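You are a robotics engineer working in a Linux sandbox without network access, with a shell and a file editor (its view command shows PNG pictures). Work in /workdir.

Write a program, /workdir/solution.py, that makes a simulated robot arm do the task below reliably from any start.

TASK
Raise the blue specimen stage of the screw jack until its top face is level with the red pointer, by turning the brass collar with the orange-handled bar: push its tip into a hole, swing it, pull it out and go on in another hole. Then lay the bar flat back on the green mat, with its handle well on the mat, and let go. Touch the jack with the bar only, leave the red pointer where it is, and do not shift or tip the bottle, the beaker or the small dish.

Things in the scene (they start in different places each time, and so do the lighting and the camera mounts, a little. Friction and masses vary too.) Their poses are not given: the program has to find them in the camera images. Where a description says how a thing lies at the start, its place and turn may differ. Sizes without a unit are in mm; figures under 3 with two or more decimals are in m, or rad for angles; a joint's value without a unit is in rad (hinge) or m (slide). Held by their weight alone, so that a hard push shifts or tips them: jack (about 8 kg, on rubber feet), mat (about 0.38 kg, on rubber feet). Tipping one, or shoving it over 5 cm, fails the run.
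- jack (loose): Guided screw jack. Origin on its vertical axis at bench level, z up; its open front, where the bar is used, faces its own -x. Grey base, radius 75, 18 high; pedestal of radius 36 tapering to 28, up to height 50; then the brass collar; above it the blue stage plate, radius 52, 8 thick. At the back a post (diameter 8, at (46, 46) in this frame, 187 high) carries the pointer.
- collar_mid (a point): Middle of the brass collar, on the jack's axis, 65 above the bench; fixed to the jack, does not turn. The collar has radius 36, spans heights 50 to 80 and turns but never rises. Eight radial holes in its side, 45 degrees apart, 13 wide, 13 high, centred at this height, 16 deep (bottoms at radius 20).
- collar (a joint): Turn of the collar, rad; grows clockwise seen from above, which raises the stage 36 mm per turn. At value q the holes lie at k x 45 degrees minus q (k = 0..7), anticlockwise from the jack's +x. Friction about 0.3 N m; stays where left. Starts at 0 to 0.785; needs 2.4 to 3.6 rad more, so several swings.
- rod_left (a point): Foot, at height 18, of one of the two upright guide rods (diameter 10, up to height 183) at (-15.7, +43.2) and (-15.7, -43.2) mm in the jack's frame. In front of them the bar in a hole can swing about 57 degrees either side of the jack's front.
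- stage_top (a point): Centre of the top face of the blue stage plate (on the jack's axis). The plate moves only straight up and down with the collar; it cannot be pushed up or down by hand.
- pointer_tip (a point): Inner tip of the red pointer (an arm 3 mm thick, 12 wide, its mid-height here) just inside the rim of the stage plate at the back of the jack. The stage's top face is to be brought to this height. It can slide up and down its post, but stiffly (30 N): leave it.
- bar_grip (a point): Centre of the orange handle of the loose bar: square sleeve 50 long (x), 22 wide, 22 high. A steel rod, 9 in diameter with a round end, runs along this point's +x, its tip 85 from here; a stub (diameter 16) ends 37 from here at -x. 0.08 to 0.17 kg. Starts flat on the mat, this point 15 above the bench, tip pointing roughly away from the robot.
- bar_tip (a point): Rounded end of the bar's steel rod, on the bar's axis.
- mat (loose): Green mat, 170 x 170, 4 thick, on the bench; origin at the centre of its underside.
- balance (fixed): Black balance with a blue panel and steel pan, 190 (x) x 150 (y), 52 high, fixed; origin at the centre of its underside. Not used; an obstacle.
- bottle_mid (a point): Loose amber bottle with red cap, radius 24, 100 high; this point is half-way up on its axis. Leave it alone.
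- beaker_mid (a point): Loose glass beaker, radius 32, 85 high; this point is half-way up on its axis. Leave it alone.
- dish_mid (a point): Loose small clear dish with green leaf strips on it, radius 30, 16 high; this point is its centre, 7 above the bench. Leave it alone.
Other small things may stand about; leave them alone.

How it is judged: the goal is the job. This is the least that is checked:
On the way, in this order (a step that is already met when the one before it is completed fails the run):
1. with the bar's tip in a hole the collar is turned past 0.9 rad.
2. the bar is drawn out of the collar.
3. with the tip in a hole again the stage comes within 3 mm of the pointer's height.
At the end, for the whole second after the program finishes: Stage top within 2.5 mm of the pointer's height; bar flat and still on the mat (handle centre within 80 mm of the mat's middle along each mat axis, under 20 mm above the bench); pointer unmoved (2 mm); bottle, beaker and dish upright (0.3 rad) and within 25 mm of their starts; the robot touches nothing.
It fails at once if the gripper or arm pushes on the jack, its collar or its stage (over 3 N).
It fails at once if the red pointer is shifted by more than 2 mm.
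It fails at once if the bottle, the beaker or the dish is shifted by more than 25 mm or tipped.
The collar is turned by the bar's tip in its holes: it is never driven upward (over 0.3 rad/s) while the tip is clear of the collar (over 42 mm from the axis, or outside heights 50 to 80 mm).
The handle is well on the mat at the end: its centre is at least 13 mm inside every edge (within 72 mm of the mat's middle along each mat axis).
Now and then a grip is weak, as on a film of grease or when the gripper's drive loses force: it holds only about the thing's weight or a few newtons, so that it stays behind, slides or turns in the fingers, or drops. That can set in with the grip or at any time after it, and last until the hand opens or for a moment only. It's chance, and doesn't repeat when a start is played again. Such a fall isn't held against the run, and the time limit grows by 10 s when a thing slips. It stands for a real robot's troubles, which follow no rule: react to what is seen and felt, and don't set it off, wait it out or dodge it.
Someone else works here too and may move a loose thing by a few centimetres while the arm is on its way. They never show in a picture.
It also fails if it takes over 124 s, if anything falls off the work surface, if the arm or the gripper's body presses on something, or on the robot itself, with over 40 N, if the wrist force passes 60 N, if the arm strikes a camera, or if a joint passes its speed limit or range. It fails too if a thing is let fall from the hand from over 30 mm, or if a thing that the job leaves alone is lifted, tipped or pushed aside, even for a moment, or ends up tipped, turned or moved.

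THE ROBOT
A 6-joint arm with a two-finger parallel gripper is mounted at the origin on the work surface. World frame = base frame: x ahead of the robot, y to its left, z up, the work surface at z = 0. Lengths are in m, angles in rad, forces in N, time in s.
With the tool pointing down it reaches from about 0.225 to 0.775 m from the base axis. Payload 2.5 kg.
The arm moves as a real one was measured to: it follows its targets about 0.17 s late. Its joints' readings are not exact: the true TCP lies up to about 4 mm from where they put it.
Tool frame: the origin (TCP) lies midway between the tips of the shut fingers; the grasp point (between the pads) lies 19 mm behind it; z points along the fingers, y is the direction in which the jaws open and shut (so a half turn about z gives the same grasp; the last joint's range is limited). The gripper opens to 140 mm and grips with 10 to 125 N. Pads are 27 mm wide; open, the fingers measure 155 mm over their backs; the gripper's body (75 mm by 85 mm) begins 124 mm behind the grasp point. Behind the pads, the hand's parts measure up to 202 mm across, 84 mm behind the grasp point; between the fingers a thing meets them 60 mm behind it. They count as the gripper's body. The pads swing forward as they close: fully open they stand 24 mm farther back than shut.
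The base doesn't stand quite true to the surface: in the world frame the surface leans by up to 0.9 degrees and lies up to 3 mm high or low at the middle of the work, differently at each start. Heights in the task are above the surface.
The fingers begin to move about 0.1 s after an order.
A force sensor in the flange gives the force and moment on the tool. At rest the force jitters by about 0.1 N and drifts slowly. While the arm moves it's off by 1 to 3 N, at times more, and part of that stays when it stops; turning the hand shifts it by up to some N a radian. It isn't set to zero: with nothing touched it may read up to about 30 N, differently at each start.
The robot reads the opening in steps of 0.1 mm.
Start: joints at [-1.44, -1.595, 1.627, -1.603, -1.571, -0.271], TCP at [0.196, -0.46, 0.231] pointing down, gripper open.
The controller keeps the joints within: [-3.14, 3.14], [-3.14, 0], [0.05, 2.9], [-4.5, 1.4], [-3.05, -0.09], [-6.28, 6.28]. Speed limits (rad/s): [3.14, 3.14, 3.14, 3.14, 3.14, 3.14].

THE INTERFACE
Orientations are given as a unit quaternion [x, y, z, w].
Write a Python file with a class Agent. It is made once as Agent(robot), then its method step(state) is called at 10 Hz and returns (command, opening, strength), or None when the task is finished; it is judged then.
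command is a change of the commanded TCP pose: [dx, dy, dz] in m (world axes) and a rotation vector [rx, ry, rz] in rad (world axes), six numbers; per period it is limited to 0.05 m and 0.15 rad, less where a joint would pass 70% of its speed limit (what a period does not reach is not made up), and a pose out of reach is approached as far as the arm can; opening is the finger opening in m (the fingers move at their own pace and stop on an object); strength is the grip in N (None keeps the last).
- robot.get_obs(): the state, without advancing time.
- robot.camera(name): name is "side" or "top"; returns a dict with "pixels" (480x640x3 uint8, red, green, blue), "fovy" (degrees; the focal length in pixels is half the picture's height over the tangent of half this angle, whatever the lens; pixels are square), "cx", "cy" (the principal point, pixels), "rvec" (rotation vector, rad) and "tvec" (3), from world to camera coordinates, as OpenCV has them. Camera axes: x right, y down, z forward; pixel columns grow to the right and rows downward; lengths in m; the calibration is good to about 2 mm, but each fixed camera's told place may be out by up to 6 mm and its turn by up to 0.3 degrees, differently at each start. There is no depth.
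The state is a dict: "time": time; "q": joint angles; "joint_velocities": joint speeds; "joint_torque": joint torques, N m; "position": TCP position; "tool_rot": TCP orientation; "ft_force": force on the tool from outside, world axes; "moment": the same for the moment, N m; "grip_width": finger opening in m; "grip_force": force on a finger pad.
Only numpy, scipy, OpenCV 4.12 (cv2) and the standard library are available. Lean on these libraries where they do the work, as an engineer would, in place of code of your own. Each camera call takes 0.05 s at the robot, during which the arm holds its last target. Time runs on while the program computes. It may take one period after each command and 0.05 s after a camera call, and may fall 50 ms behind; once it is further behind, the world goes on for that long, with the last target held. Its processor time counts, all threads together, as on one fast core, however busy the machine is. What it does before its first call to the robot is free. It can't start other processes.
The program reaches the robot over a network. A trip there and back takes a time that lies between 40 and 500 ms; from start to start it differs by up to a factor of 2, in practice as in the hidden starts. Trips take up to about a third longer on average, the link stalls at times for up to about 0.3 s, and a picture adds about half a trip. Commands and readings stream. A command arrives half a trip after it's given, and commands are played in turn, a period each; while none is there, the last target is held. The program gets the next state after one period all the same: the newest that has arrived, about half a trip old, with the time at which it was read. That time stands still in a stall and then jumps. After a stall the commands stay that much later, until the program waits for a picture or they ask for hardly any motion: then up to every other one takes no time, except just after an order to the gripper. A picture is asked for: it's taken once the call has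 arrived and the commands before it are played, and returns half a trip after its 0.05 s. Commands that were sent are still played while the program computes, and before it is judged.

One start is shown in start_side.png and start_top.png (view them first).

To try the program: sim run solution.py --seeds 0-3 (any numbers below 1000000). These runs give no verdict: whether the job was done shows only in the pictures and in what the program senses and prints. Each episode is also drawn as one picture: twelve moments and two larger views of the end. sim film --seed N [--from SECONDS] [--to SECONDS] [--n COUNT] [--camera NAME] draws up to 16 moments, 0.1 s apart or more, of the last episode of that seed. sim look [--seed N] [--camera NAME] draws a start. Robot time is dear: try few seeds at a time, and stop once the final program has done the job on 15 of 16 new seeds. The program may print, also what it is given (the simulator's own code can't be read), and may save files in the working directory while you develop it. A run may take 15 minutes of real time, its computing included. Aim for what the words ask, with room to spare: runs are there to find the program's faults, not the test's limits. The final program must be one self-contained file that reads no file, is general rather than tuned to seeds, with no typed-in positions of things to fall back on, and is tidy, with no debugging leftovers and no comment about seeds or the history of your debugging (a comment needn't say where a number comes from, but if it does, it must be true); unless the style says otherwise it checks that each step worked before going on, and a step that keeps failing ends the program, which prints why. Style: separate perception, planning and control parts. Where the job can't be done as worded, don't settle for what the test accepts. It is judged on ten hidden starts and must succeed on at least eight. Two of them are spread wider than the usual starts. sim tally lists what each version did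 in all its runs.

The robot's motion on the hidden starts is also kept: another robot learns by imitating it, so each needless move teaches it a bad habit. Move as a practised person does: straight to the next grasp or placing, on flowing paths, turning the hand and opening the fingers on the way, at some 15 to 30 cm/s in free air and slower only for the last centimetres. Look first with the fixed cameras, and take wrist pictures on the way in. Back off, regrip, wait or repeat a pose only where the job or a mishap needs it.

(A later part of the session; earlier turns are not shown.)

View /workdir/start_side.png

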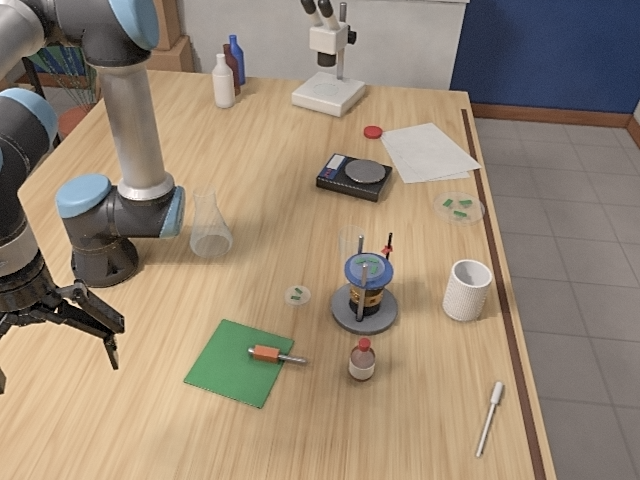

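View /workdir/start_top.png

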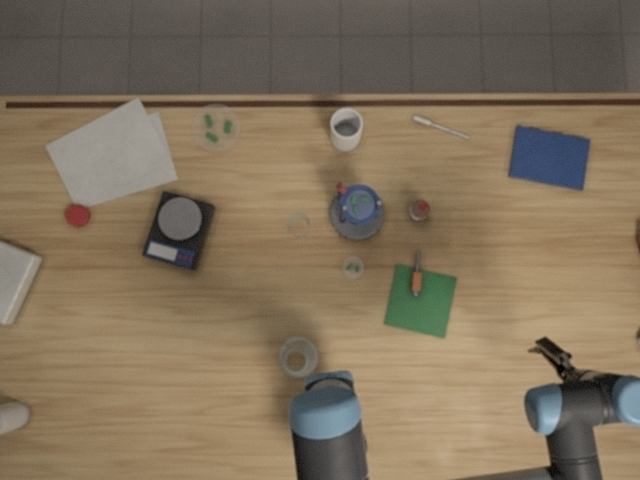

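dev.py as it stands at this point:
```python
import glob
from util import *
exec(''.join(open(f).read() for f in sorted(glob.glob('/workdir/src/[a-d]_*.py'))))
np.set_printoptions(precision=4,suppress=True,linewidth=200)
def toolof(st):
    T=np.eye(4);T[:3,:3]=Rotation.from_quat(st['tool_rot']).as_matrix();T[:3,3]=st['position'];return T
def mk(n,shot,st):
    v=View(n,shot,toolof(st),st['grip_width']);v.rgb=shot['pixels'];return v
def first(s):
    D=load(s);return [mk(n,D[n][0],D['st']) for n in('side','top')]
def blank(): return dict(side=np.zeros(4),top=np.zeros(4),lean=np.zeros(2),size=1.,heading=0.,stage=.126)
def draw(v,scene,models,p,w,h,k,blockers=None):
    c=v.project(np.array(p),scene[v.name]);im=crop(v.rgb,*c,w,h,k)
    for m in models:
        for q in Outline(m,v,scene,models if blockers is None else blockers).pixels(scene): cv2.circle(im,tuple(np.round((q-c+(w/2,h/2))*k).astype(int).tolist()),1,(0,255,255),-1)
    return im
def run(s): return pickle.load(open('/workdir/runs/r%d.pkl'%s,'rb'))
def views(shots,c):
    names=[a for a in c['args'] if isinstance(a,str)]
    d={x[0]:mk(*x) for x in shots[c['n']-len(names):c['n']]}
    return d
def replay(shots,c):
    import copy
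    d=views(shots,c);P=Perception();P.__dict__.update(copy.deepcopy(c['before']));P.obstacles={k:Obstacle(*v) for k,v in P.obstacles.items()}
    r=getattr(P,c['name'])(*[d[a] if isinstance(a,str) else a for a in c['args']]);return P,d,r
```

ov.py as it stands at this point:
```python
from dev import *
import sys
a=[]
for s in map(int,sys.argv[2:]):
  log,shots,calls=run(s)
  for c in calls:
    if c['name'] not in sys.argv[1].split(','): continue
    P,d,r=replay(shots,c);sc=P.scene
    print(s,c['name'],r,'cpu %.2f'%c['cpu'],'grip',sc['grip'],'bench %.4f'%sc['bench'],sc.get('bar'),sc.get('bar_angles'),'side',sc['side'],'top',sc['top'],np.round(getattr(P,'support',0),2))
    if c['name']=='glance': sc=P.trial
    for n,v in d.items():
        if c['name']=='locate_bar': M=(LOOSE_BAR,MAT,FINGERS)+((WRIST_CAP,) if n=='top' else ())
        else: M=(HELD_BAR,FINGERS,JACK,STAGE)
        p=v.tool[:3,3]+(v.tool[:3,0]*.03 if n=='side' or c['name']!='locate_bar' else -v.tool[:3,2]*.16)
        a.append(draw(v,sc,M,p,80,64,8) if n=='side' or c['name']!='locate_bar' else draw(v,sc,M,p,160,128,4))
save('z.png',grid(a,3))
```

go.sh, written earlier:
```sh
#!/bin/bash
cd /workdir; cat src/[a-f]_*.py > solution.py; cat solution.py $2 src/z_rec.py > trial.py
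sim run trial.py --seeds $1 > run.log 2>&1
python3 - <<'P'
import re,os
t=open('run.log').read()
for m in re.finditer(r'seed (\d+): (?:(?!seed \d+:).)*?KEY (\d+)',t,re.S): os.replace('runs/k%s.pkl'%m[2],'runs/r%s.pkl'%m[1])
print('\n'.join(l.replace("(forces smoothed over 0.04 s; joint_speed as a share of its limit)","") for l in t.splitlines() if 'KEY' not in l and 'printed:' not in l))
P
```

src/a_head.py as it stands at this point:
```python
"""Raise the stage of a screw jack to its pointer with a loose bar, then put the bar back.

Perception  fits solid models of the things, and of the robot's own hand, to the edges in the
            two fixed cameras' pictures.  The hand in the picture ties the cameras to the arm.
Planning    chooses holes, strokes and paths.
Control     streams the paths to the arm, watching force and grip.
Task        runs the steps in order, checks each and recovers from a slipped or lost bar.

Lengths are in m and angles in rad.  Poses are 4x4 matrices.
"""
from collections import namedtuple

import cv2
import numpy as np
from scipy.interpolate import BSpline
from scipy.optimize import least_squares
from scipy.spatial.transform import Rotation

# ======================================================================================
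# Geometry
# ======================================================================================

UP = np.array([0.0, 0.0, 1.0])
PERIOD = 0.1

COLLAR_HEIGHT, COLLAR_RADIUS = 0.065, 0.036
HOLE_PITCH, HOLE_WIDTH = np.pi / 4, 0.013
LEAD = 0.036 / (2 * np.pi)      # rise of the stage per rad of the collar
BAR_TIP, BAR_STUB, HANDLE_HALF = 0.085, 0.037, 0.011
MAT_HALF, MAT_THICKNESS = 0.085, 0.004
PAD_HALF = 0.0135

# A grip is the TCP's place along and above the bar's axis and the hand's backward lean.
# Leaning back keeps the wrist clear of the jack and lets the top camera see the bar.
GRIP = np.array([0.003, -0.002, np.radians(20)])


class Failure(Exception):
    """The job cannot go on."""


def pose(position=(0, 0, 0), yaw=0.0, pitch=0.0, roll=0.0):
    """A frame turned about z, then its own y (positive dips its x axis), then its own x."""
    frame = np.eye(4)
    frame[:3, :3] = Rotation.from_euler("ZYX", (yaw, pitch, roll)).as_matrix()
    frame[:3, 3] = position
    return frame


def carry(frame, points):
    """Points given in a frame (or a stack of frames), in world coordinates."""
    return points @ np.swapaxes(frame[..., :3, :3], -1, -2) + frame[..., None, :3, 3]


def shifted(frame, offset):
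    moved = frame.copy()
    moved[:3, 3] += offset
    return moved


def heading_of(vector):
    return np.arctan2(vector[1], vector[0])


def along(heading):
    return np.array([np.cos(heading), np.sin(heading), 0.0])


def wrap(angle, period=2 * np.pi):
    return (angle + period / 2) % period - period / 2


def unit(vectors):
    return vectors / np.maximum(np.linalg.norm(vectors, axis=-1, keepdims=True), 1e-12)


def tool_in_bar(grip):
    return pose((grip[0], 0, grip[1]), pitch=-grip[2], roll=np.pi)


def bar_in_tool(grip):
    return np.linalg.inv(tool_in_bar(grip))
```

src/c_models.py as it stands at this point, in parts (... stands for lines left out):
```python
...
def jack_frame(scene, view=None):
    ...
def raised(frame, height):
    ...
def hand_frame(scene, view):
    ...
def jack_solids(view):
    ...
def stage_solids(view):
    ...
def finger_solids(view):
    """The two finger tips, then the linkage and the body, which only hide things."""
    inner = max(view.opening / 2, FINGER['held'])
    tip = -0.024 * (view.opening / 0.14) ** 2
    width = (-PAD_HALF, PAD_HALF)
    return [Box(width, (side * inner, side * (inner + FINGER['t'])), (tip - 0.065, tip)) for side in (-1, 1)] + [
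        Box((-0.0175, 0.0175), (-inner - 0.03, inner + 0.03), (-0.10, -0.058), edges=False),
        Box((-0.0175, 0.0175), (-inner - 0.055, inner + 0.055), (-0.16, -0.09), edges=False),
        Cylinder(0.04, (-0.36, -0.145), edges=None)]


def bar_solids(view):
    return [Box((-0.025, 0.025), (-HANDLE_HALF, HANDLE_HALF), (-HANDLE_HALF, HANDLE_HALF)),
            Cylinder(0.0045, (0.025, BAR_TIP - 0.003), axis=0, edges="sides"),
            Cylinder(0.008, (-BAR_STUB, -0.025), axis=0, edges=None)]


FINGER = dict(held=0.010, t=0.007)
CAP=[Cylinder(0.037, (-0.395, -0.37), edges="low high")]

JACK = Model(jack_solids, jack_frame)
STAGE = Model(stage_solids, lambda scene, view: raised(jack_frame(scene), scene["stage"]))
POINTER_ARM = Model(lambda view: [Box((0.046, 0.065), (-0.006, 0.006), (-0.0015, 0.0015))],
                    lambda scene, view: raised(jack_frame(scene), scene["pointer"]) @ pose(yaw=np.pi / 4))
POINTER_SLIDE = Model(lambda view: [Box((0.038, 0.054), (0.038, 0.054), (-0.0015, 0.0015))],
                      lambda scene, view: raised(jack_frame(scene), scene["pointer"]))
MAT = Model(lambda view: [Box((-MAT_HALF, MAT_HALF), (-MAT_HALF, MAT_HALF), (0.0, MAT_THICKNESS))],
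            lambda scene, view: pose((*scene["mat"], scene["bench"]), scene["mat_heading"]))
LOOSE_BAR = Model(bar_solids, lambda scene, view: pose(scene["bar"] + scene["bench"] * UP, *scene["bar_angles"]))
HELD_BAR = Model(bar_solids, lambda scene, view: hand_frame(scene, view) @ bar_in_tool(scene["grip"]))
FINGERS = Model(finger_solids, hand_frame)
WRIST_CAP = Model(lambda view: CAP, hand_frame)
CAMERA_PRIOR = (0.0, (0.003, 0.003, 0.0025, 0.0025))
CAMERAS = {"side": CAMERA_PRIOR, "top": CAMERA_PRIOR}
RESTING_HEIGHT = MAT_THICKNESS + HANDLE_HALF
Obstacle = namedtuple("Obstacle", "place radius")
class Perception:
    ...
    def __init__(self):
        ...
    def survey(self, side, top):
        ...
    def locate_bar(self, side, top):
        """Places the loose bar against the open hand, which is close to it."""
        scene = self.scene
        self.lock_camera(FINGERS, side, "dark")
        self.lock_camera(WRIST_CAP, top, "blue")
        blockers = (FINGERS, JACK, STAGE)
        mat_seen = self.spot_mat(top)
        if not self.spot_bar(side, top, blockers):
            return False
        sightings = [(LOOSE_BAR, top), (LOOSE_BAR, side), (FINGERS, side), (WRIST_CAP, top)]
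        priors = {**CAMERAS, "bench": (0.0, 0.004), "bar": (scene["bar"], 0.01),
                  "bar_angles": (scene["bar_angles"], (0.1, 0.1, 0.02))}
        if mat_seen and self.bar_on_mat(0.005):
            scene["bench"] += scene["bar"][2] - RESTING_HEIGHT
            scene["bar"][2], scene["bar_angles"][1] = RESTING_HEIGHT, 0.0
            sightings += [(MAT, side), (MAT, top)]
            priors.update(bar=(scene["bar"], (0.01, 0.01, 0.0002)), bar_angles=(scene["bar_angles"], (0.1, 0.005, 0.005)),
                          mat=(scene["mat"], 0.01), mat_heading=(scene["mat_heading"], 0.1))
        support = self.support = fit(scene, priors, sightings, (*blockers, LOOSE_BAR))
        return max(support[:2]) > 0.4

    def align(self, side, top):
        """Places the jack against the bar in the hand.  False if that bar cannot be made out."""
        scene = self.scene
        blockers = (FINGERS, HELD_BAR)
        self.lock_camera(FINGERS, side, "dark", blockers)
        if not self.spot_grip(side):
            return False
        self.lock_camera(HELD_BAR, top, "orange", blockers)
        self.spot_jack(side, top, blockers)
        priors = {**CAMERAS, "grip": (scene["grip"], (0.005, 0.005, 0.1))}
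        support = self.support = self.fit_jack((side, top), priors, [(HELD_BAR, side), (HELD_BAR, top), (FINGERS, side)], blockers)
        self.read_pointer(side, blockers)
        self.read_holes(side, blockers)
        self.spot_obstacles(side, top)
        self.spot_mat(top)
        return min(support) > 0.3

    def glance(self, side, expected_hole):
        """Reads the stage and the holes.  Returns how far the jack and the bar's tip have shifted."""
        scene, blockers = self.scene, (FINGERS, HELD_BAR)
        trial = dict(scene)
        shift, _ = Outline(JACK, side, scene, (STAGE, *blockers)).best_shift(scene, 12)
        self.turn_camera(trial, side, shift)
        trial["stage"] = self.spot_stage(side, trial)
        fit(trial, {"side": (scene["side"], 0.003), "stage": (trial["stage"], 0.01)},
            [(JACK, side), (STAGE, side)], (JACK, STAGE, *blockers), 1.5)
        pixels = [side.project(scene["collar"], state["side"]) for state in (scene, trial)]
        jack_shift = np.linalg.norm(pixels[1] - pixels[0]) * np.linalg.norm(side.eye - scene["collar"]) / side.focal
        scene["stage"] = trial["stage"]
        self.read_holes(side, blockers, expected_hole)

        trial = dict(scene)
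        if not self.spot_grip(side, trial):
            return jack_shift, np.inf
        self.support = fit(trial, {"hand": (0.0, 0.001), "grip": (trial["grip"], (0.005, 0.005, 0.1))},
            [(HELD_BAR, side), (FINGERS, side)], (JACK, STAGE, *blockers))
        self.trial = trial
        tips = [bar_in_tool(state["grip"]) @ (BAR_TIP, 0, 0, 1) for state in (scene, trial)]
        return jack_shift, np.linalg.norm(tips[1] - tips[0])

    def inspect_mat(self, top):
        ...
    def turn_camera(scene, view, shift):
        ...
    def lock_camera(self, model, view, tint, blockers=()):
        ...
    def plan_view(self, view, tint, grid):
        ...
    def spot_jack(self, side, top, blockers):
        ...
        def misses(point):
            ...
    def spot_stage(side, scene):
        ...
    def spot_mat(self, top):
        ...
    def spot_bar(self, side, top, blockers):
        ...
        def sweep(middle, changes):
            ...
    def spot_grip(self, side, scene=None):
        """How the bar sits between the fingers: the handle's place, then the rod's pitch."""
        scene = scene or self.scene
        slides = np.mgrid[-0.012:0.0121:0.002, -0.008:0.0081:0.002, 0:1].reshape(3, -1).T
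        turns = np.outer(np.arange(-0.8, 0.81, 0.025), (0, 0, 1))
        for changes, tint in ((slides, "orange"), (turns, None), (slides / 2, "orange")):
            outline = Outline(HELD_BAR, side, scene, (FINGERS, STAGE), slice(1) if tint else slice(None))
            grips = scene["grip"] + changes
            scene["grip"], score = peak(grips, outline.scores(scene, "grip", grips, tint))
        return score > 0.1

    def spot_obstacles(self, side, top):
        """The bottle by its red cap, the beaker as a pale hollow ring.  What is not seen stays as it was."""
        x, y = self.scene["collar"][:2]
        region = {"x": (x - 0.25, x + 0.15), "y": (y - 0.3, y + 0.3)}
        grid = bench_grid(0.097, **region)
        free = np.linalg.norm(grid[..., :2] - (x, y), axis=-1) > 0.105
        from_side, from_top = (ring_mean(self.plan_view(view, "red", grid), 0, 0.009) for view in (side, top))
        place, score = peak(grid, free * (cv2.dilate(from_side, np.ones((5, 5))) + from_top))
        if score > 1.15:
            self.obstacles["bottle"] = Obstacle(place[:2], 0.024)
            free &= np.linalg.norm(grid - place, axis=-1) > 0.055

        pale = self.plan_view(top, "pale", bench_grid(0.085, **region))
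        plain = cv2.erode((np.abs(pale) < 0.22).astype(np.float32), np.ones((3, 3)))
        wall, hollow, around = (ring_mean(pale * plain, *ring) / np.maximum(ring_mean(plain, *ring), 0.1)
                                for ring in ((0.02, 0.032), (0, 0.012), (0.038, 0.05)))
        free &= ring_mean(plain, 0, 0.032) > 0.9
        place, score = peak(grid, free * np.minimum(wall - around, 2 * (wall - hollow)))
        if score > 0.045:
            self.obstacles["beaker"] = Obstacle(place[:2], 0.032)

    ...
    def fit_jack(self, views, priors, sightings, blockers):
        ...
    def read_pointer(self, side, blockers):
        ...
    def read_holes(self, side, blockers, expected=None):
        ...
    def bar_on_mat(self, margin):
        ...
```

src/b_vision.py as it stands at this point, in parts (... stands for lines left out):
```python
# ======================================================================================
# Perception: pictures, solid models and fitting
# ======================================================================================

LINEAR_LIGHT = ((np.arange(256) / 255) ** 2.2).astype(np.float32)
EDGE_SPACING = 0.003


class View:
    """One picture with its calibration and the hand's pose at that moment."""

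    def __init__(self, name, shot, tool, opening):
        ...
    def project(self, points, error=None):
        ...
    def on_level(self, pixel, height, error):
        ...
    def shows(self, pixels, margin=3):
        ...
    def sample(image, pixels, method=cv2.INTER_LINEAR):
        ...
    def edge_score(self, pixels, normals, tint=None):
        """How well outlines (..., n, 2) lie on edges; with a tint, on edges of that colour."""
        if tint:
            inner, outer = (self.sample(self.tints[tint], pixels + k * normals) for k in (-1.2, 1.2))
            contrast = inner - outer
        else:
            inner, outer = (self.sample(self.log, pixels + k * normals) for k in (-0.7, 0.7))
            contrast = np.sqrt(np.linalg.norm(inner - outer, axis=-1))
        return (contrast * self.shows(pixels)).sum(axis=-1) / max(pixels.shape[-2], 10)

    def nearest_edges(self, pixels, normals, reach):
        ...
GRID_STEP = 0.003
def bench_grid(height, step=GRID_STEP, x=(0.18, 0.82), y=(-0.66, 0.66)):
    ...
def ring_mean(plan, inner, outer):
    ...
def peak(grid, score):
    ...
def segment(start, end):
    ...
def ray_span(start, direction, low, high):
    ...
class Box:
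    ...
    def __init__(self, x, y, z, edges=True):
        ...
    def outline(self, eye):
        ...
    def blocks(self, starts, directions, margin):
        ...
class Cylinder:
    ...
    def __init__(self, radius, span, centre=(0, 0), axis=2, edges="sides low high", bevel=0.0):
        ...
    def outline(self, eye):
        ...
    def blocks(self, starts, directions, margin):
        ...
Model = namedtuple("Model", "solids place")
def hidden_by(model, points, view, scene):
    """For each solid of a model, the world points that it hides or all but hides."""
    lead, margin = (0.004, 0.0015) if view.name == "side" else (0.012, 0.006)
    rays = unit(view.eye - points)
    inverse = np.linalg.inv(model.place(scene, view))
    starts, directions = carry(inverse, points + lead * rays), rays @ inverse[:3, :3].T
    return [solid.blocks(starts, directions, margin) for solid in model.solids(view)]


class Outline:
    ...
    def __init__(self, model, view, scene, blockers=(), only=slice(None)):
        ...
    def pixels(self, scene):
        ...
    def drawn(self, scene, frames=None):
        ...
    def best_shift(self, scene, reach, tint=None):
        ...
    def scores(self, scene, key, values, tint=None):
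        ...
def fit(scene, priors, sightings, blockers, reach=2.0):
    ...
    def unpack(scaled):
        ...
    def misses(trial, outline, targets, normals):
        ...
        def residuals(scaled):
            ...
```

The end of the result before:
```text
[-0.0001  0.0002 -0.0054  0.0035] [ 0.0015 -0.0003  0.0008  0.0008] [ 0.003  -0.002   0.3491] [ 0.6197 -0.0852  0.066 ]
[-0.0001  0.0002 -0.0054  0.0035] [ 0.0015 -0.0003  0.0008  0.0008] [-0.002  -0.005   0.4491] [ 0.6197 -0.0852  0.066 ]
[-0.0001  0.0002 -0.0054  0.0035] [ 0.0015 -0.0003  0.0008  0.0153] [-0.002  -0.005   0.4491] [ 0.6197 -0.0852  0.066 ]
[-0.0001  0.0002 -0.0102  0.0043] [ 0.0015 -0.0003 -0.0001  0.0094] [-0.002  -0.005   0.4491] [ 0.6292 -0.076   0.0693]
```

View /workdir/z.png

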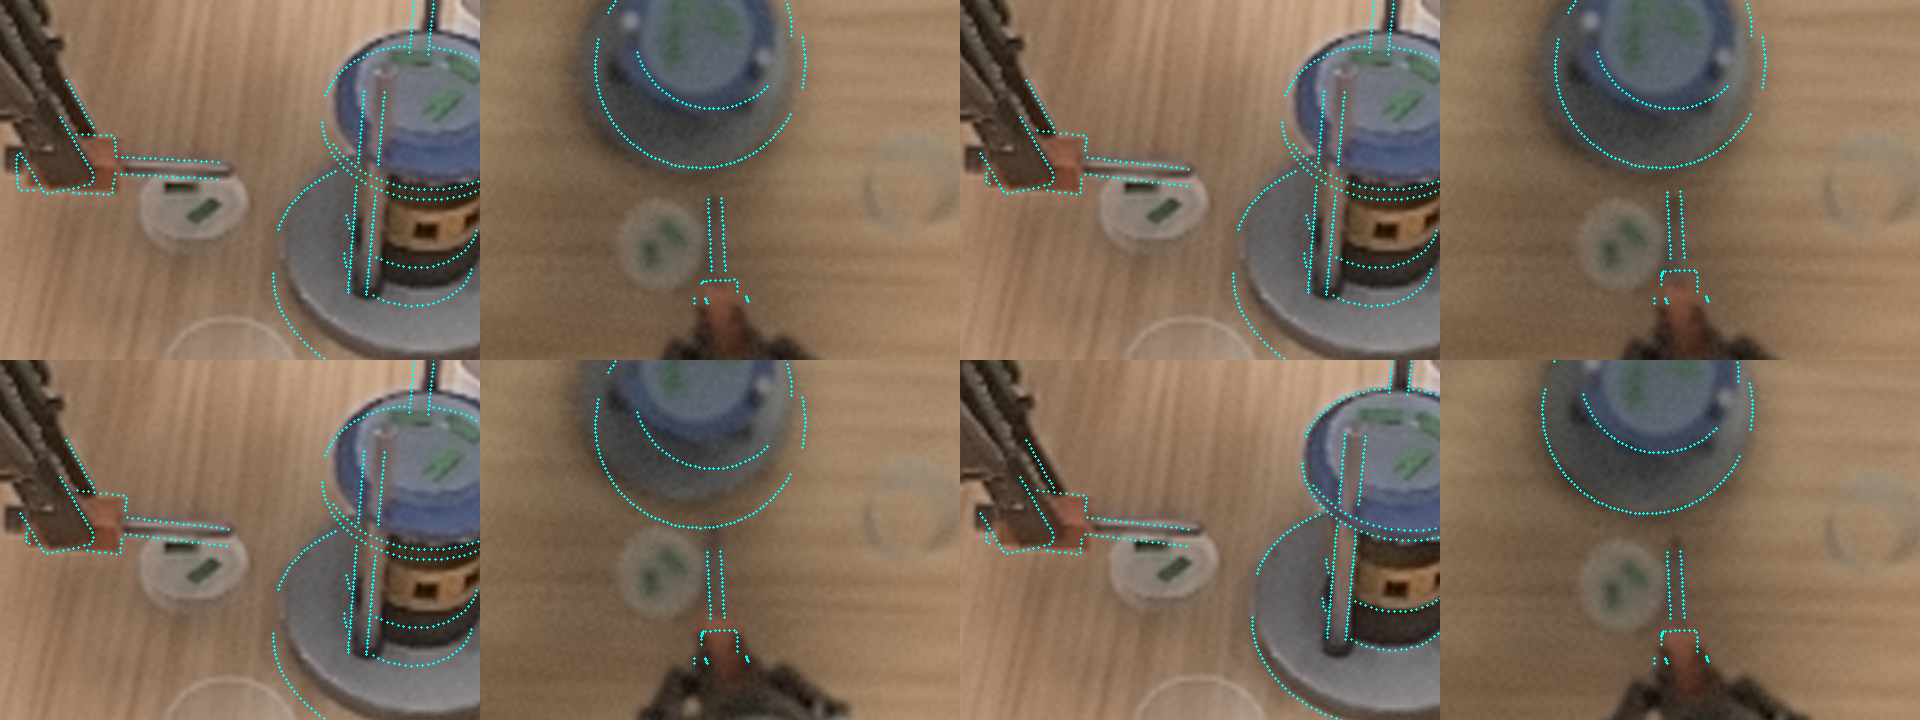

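```bash
cd /workdir; cat > t14.py <<'E'
from dev import *
log,shots,calls=run(4);a=[]
for n,sh,st in shots[2:]:
    print(n,st['time'],st['position'],np.abs(st['joint_velocities']).max())
    if n=='side':
        v=mk(n,sh,st);im=crop(v.rgb,*v.project(v.tool[:3,3]+(0,0,.025)),56,62,11,cv2.INTER_LANCZOS4);a.append((255*np.clip(im/200.,0,1)**.8).astype(np.uint8))
log,pics=pickle.load(open('e1.pkl','rb'))
for i in(2,5,6):
    d=pics[i];v=mk('side',d['side'],d['st']);im=crop(v.rgb,*v.project(v.tool[:3,3]+(0,0,.025)),56,62,11,cv2.INTER_LANCZOS4);a.append((255*np.clip(im/200.,0,1)**.8).astype(np.uint8))
save('z.png',grid(a,3))
E
python3 t14.py
```

View /workdir/z.png

```text
top 6.125 [0.4543 0.2595 0.0743] 0.01106571560138274
side 6.5917 [0.4544 0.2595 0.0741] 0.0006006815304364431
top 12.0917 [ 0.4377 -0.0942  0.0789] 0.004607999976881967
side 12.5667 [ 0.4378 -0.0943  0.0789] 0.0006236190873369315
side 21.4 [ 0.5087 -0.1444  0.0609] 0.007706937656635663
```

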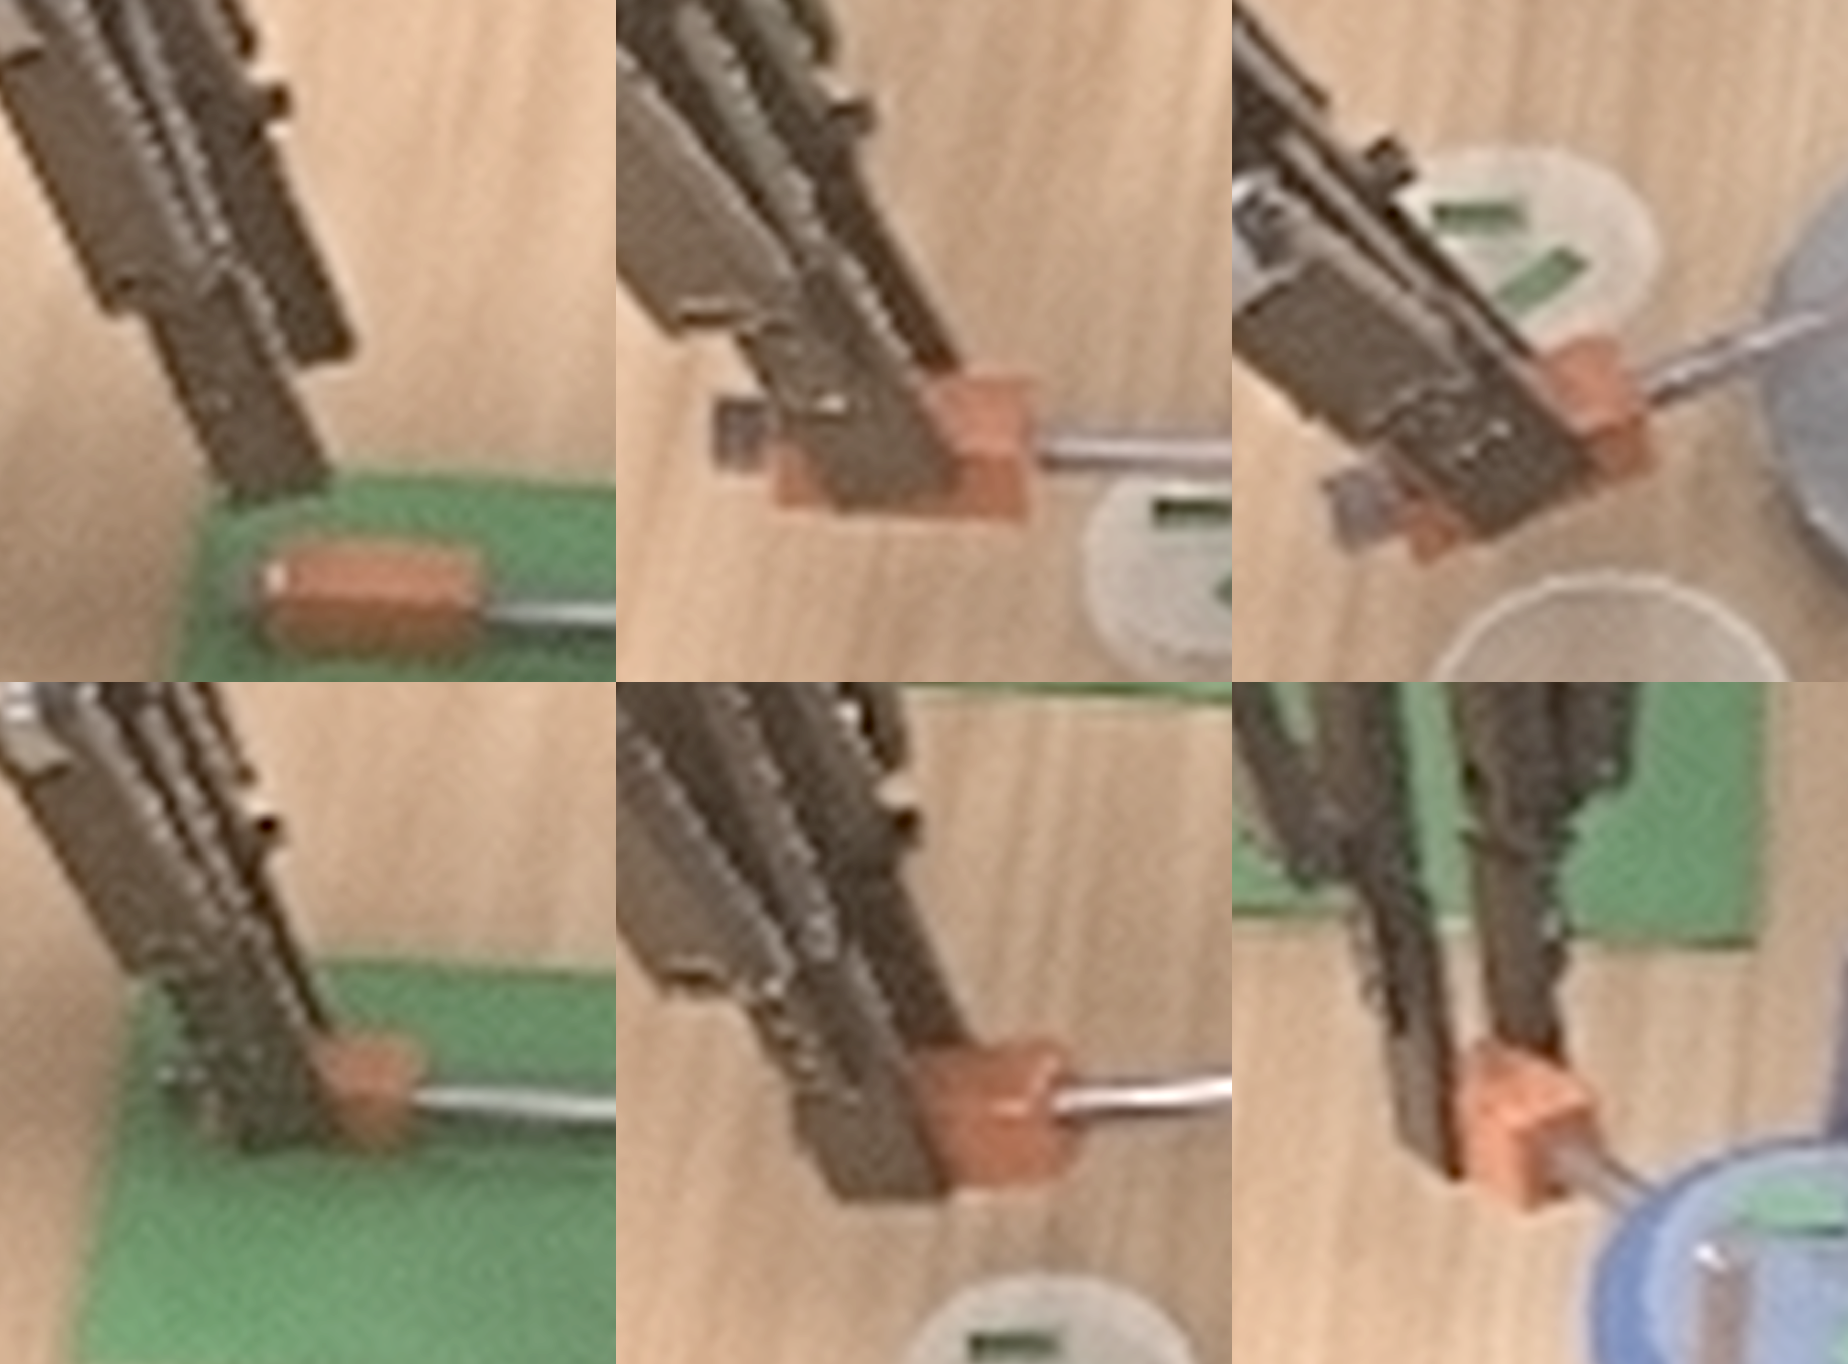

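```bash
cd /workdir; python3 - <<'E'
s=open('src/a_head.py').read()
i=s.index('    frame = np.eye(4)\n    frame[:3, :3] = Rot');j=s.index('def carry')
s=s[:i]+'''    cy, sy, cp, sp, cr, sr = cos(yaw), sin(yaw), cos(pitch), sin(pitch), cos(roll), sin(roll)
    return np.array([[cy * cp, cy * sp * sr - sy * cr, cy * sp * cr + sy * sr, position[0]],
                     [sy * cp, sy * sp * sr + cy * cr, sy * sp * cr - cy * sr, position[1]],
                     [-sp, cp * sr, cp * cr, position[2]],
                     [0.0, 0.0, 0.0, 1.0]])


'''+s[j:]
s=s.replace("from collections import namedtuple\n","from collections import namedtuple\nfrom math import cos, sin\n")
open('src/a_head.py','w').write(s)
s=open('src/c_models.py').read()
i=s.index("    inner = max(view.opening");j=s.index("        Box((-0.0175, 0.0175), (-inner - 0.03")
s=s[:i]+'''    inner = max(view.opening / 2, 0.0105)
    tip = -0.024 * (view.opening / 0.14) ** 2
    width = (-PAD_HALF, PAD_HALF)
    return [Box(width, (side * inner, side * (inner + 0.0045)), (tip - 0.065, tip)) for side in (-1, 1)] + [
        Box(width, (inner, inner + 0.011), (-0.065, -0.03), edges=False),
        Box(width, (-inner, -inner - 0.011), (-0.065, -0.03), edges=False),
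'''+s[j:]
s=s.replace("FINGER = dict(held=0.010, t=0.007)\n","")
s=s.replace('CAP=[Cylinder(0.037, (-0.395, -0.37), edges="low high")]','CAP=[Cylinder(0.037, (-0.395, -0.37), edges="low sides")]')
i=s.index("        slides = np.mgrid");j=s.index("    def spot_obstacles")
s=s[:i]+'''        handle, whole = (Outline(HELD_BAR, side, scene, (FINGERS, STAGE), only) for only in (slice(1), slice(None)))
        for reach, step in (((0.012, 0.008, 0.9), (0.004, 0.004, 0.075)), ((0.003, 0.003, 0.06), (0.0015, 0.0015, 0.02))):
            axes = (np.arange(-end, end + gap / 2, gap) for end, gap in zip(reach, step))
            changes = np.stack(np.meshgrid(*axes), -1).reshape(-1, 3)
            grips = scene["grip"] + changes
            orange = handle.scores(scene, "grip", grips, "orange")
            doubt = 0.03 * np.linalg.norm(changes / (0.005, 0.005, 0.15), axis=1).clip(max=3)
            best = (0.5 * orange + whole.scores(scene, "grip", grips) - doubt).argmax()
            scene["grip"] = grips[best]
        return orange[best] > 0.1

'''+s[j:]
s=s.replace('''        self.lock_camera(HELD_BAR, top, "orange", blockers)''','''        self.lock_camera(WRIST_CAP, top, "blue")''')
open('src/c_models.py','w').write(s)
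E
cat > t15.py <<'E'
from dev import *
import dev
log,pics=pickle.load(open('e1.pkl','rb'));V=[mk('top',d['top'],d['st']) for d in pics[1:]]
log,shots,calls=run(4);V+=[mk(*s) for s in shots[2:] if s[0]=='top']
for r in(.036,.037,.038):
  for z in(-.385,-.39,-.395):
    dev.CAP[:]=[Cylinder(r,(z,z+.025),edges='low sides')];o=[];S=[]
    for v in V:
        P=Perception();P.lock_camera(WRIST_CAP,v,'blue');sc=P.scene;S+=fit(sc,{'top':(0,(1e-5,1e-5,.01,.01))},[(WRIST_CAP,v)],());o.append(sc['top'][2:]*v.focal)
    print(r,z,np.round(np.mean(S),2),np.round(o,1).T.tolist())
E
python3 t15.py; python3 ov.py locate_bar,align 4
```

View /workdir/z.png

```text
0.036 -0.385 0.66 [[1.2, 2.0, -1.0, -0.7, -0.9, 0.5, 1.0, -2.1], [2.4, 2.8, 4.2, 3.9, 2.9, 2.9, 2.9, 3.2]]
0.036 -0.39 0.65 [[2.3, 2.5, -1.9, -1.7, -0.9, 1.6, 1.4, -2.6], [1.8, 1.9, 3.3, 3.3, 2.0, 2.7, 2.0, 2.2]]
0.036 -0.395 0.59 [[1.7, 1.2, -2.7, -1.1, -1.1, 2.7, 2.0, -2.9], [0.2, 0.2, 2.6, 1.7, 5.8, 2.7, 1.0, 1.2]]
0.037 -0.385 0.53 [[2.6, 2.6, -1.7, -1.5, -1.8, -7.4, 0.4, -2.7], [2.8, 2.6, 4.6, 4.7, 2.4, 1.9, 2.1, 3.0]]
0.037 -0.39 0.59 [[3.0, 3.1, -2.6, -2.3, -1.7, 1.9, 0.9, -3.1], [1.8, 1.8, 4.1, 4.0, 1.6, 2.1, 1.2, 1.9]]
0.037 -0.395 0.53 [[3.7, 3.7, -3.4, -3.1, -1.6, -5.9, 1.3, -3.6], [1.0, 0.9, 3.4, 3.5, 0.7, 1.6, 0.1, 1.0]]
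0.038 -0.385 0.53 [[3.1, 3.2, -2.2, 0.1, -2.3, -6.7, 2.7, -3.3], [2.9, 2.7, 4.6, 2.0, 2.2, 1.4, 3.2, 2.9]]
0.038 -0.39 0.51 [[3.7, 3.7, -3.1, -2.9, -2.0, -5.6, 3.3, -3.7], [2.1, 1.8, 3.9, 4.3, 1.2, 1.3, 2.2, 1.8]]
0.038 -0.395 0.53 [[4.3, 4.2, -3.8, -1.0, -1.8, -3.7, 4.0, -4.1], [1.3, 1.0, 3.4, 0.5, 0.3, 0.9, 1.3, 0.8]]
4 locate_bar True cpu 0.44 grip [ 0.003  -0.002   0.3491] bench 0.0036 [0.4701 0.2676 0.015 ] [0.0027 0.0004 0.0004] side [-0.0003  0.0007 -0.0011  0.0018] top [ 0.0014 -0.0004  0.001   0.0008] [0.61 0.75 0.98 0.61 0.87 0.62]
4 align False cpu 1.17 grip [ 0.0013 -0.0026  0.4434] bench 0.0029 [0.4705 0.2675 0.015 ] [0.0034 0.0008 0.0005] side [-0.0015  0.0016 -0.0022  0.0018] top [ 0.0004  0.0028 -0.0014  0.0022] [0.77 0.27 0.94]
```

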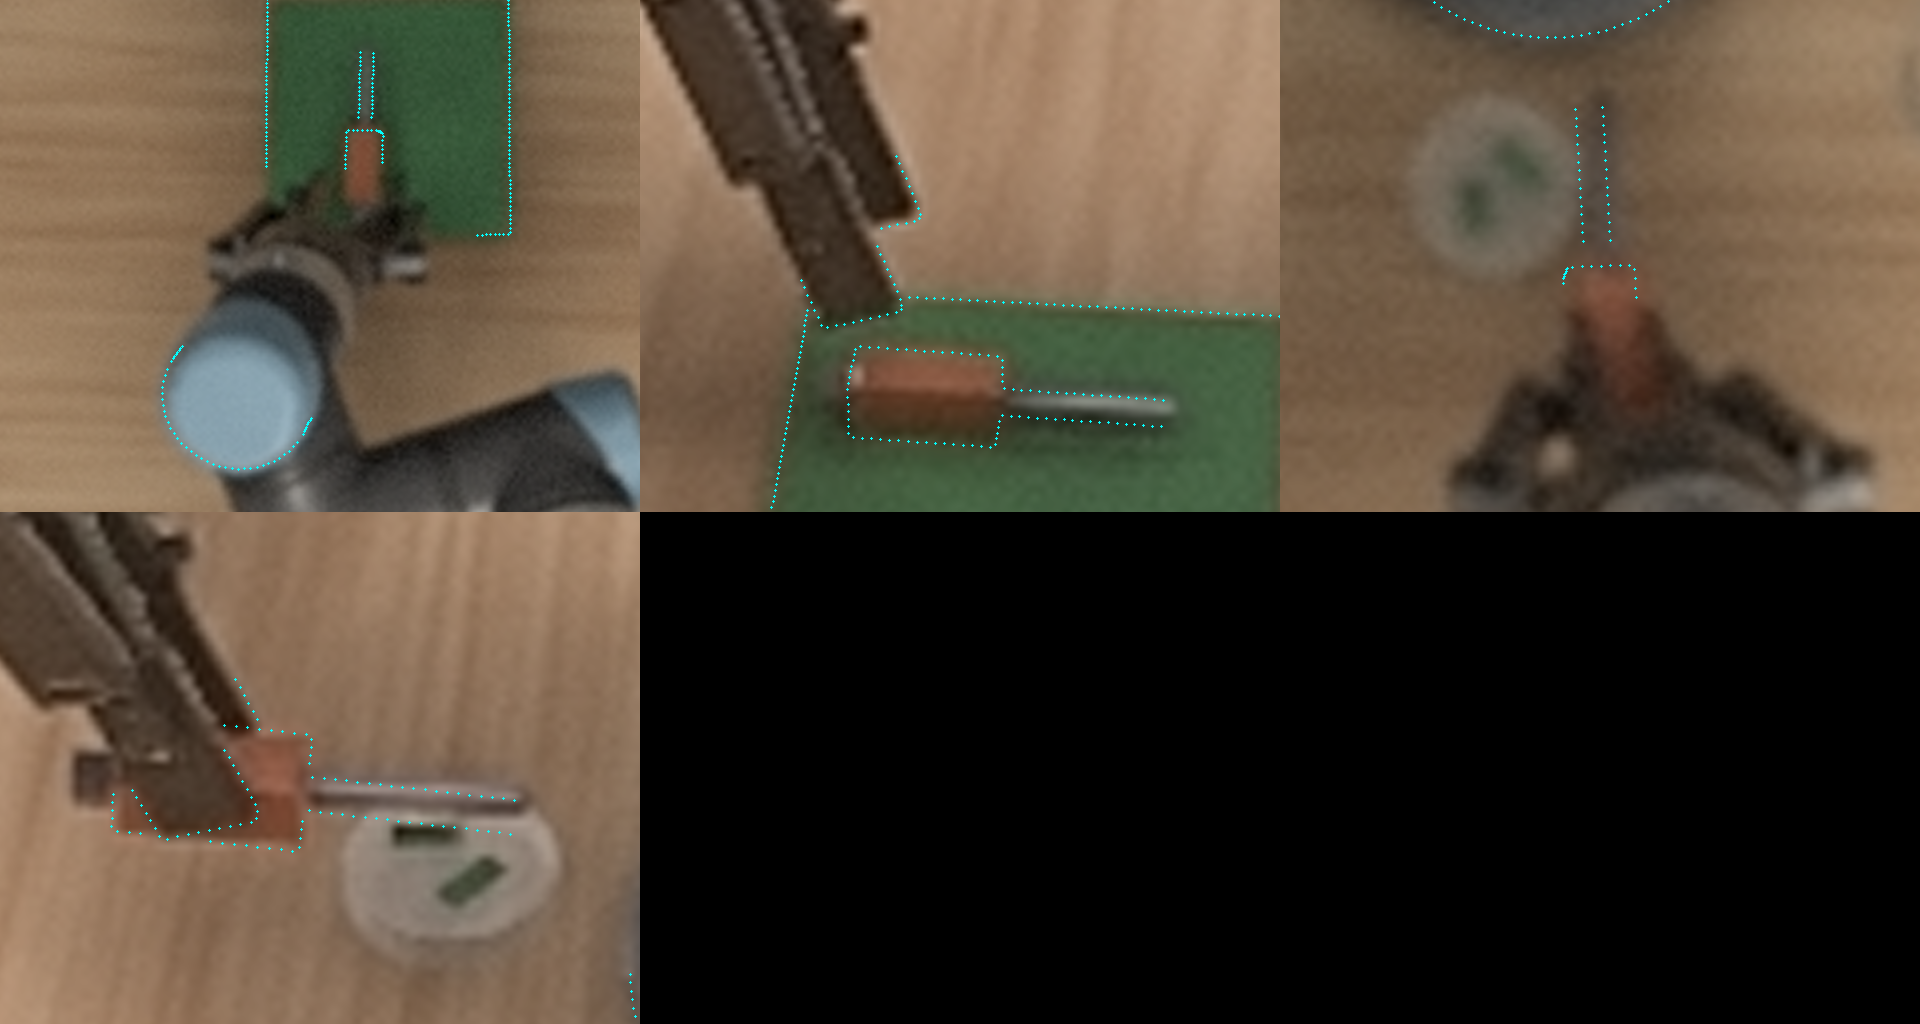

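```bash
cd /workdir; python3 - <<'E'
s=open('src/b_vision.py').read()
s=s.replace("contrast = np.sqrt(np.linalg.norm(inner - outer, axis=-1))","contrast = np.sqrt(np.linalg.norm((inner - outer) @ COLOUR_BOOST, axis=-1))")
s=s.replace("EDGE_SPACING = 0.003","COLOUR_BOOST = (3 * np.eye(3) - 2.4 / 3).astype(np.float32)    # favours changes of hue over shading\nEDGE_SPACING = 0.003")
s=s.replace("(0.012, 0.006)","(0.012, 0.006 if model is not FINGERS else 0.0)")
open('src/b_vision.py','w').write(s)
s=open('src/c_models.py').read()
s=s.replace("0.03 * np.linalg.norm(changes / (0.005, 0.005, 0.15), axis=1).clip(max=3)","0.04 * np.linalg.norm(changes / (0.005, 0.005, 0.05), axis=1).clip(max=3)")
s=s.replace('Cylinder(0.037, (-0.395, -0.37), edges="low sides")','Cylinder(0.037, (-0.385, -0.36), edges="low sides", bevel=0.006)')
s=s.replace('"grip": (scene["grip"], (0.005, 0.005, 0.1))','"grip": (scene["grip"], (0.002, 0.002, 0.015))').replace('(trial["grip"], (0.005, 0.005, 0.1))','(trial["grip"], (0.002, 0.002, 0.015))')
s=s.replace("return min(support) > 0.3","return support[0] > 0.4")
open('src/c_models.py','w').write(s)
E
python3 ov.py align 4; ./go.sh 0-3; python3 ov.py align 0 1 2 3 4
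```

View /workdir/z.png

```text
4 align True cpu 1.17 grip [ 0.0011 -0.0027  0.3783] bench 0.0029 [0.4705 0.2675 0.015 ] [0.0034 0.0008 0.0005] side [-0.0014  0.0017 -0.0023  0.0018] top [ 0.0005  0.0029 -0.0016  0.0021] [0.75 0.37 0.94]
seed 0: ran (14.06 s, 0.62 s of it while the program computed)
  peaks : {'wrist_N': 8.44, 'joint_speed': 0.31}
    12.4 s: the grip has gone weak
    Stopped: x
seed 1: ran (41.04 s, 1.4 s of it while the program computed)
  peaks : {'wrist_N': 47.69, 'joint_speed': 0.62}
    align True [ 0.0097 -0.0087  0.4144] [0.5353 0.0981 0.0636] [0.91 0.61 0.9 ] rem 1.74 (np.float64(0.07), np.float64(2.2275169068096266))
    glance [0.     0.0002] exp 0.80 got 0.83 hole 0.067 2.19 [ 0.0095 -0.0077  0.4043] [0.0001 0.0002 0.0001] [0.89 0.93]
    glance [0.     0.0004] exp 0.80 got 0.83 hole 0.063 2.15 [ 0.0095 -0.0078  0.4079] [0.0002 0.0002 0.    ] [0.84 0.83]
    glance [0.     0.0004] exp 0.80 got 0.83 hole 0.080 2.07 [ 0.0093 -0.0084  0.4075] [-0.0002 -0.     -0.0001] [0.8  0.93]
    glance [0.0001 0.0021] exp 0.00 got 0.07 hole 0.060 2.09 [ 0.0106 -0.0059  0.4011] [ 0.0022  0.0003 -0.    ] [0.7  0.84]
seed 2: ran (16.99 s, 0.96 s of it while the program computed)
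  peaks : {'wrist_N': 46.97, 'joint_speed': 0.46}
    align True [ 0.0034 -0.      0.3704] [0.5902 0.0547 0.0728] [0.95 0.39 0.78] rem 3.04 (np.float64(0.13), np.float64(1.086314730419479))
    15.4 s: the swing met too much force
    Stopped: x
seed 3: ran (12.58 s, 1.43 s of it while the program computed)
  peaks : {'wrist_N': 10.43, 'joint_speed': 0.27}
    align True [0.0068 0.0031 0.267 ] [ 0.6564 -0.006   0.0675] [0.58 0.73 0.95] rem 3.27 (np.float64(0.74), np.float64(1.7858259143789021))
    Stopped: the bottle and the beaker leave no room to swing the bar
seed 0 drawn, picture: /workdir/pics/film_22_0.png
seed 1 drawn, picture: /workdir/pics/film_22_1.png
seed 2 drawn, picture: /workdir/pics/film_22_2.png
seed 3 drawn, picture: /workdir/pics/film_22_3.png
4 run
1 align True cpu 0.52 grip [ 0.0097 -0.0087  0.4144] bench -0.0014 [ 0.5291 -0.2575  0.0112] [ 0.5393 -0.0147 -0.0065] side [ 0.0025  0.0023 -0.0002  0.0029] top [-0.0047  0.0027 -0.0043  0.0007] [0.91 0.61 0.9 ]
2 align True cpu 0.45 grip [ 0.0034 -0.      0.3704] bench 0.0039 [0.3882 0.204  0.0151] [-0.3414 -0.003   0.0011] side [0.003  0.0003 0.0017 0.0002] top [-0.0032 -0.0024 -0.0035 -0.0036] [0.95 0.39 0.78]
3 align True cpu 0.50 grip [0.0068 0.0031 0.267 ] bench 0.0010 [ 0.3893 -0.3116  0.0151] [-0.2383 -0.0034  0.0004] side [0.001  0.0016 0.0004 0.0029] top [ 0.0023 -0.0005  0.0017 -0.0021] [0.58 0.73 0.95]
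4 align True cpu 1.17 grip [ 0.0011 -0.0027  0.3783] bench 0.0029 [0.4705 0.2675 0.015 ] [0.0034 0.0008 0.0005] side [-0.0014  0.0017 -0.0023  0.0018] top [ 0.0005  0.0029 -0.0016  0.0021] [0.75 0.37 0.94]
```

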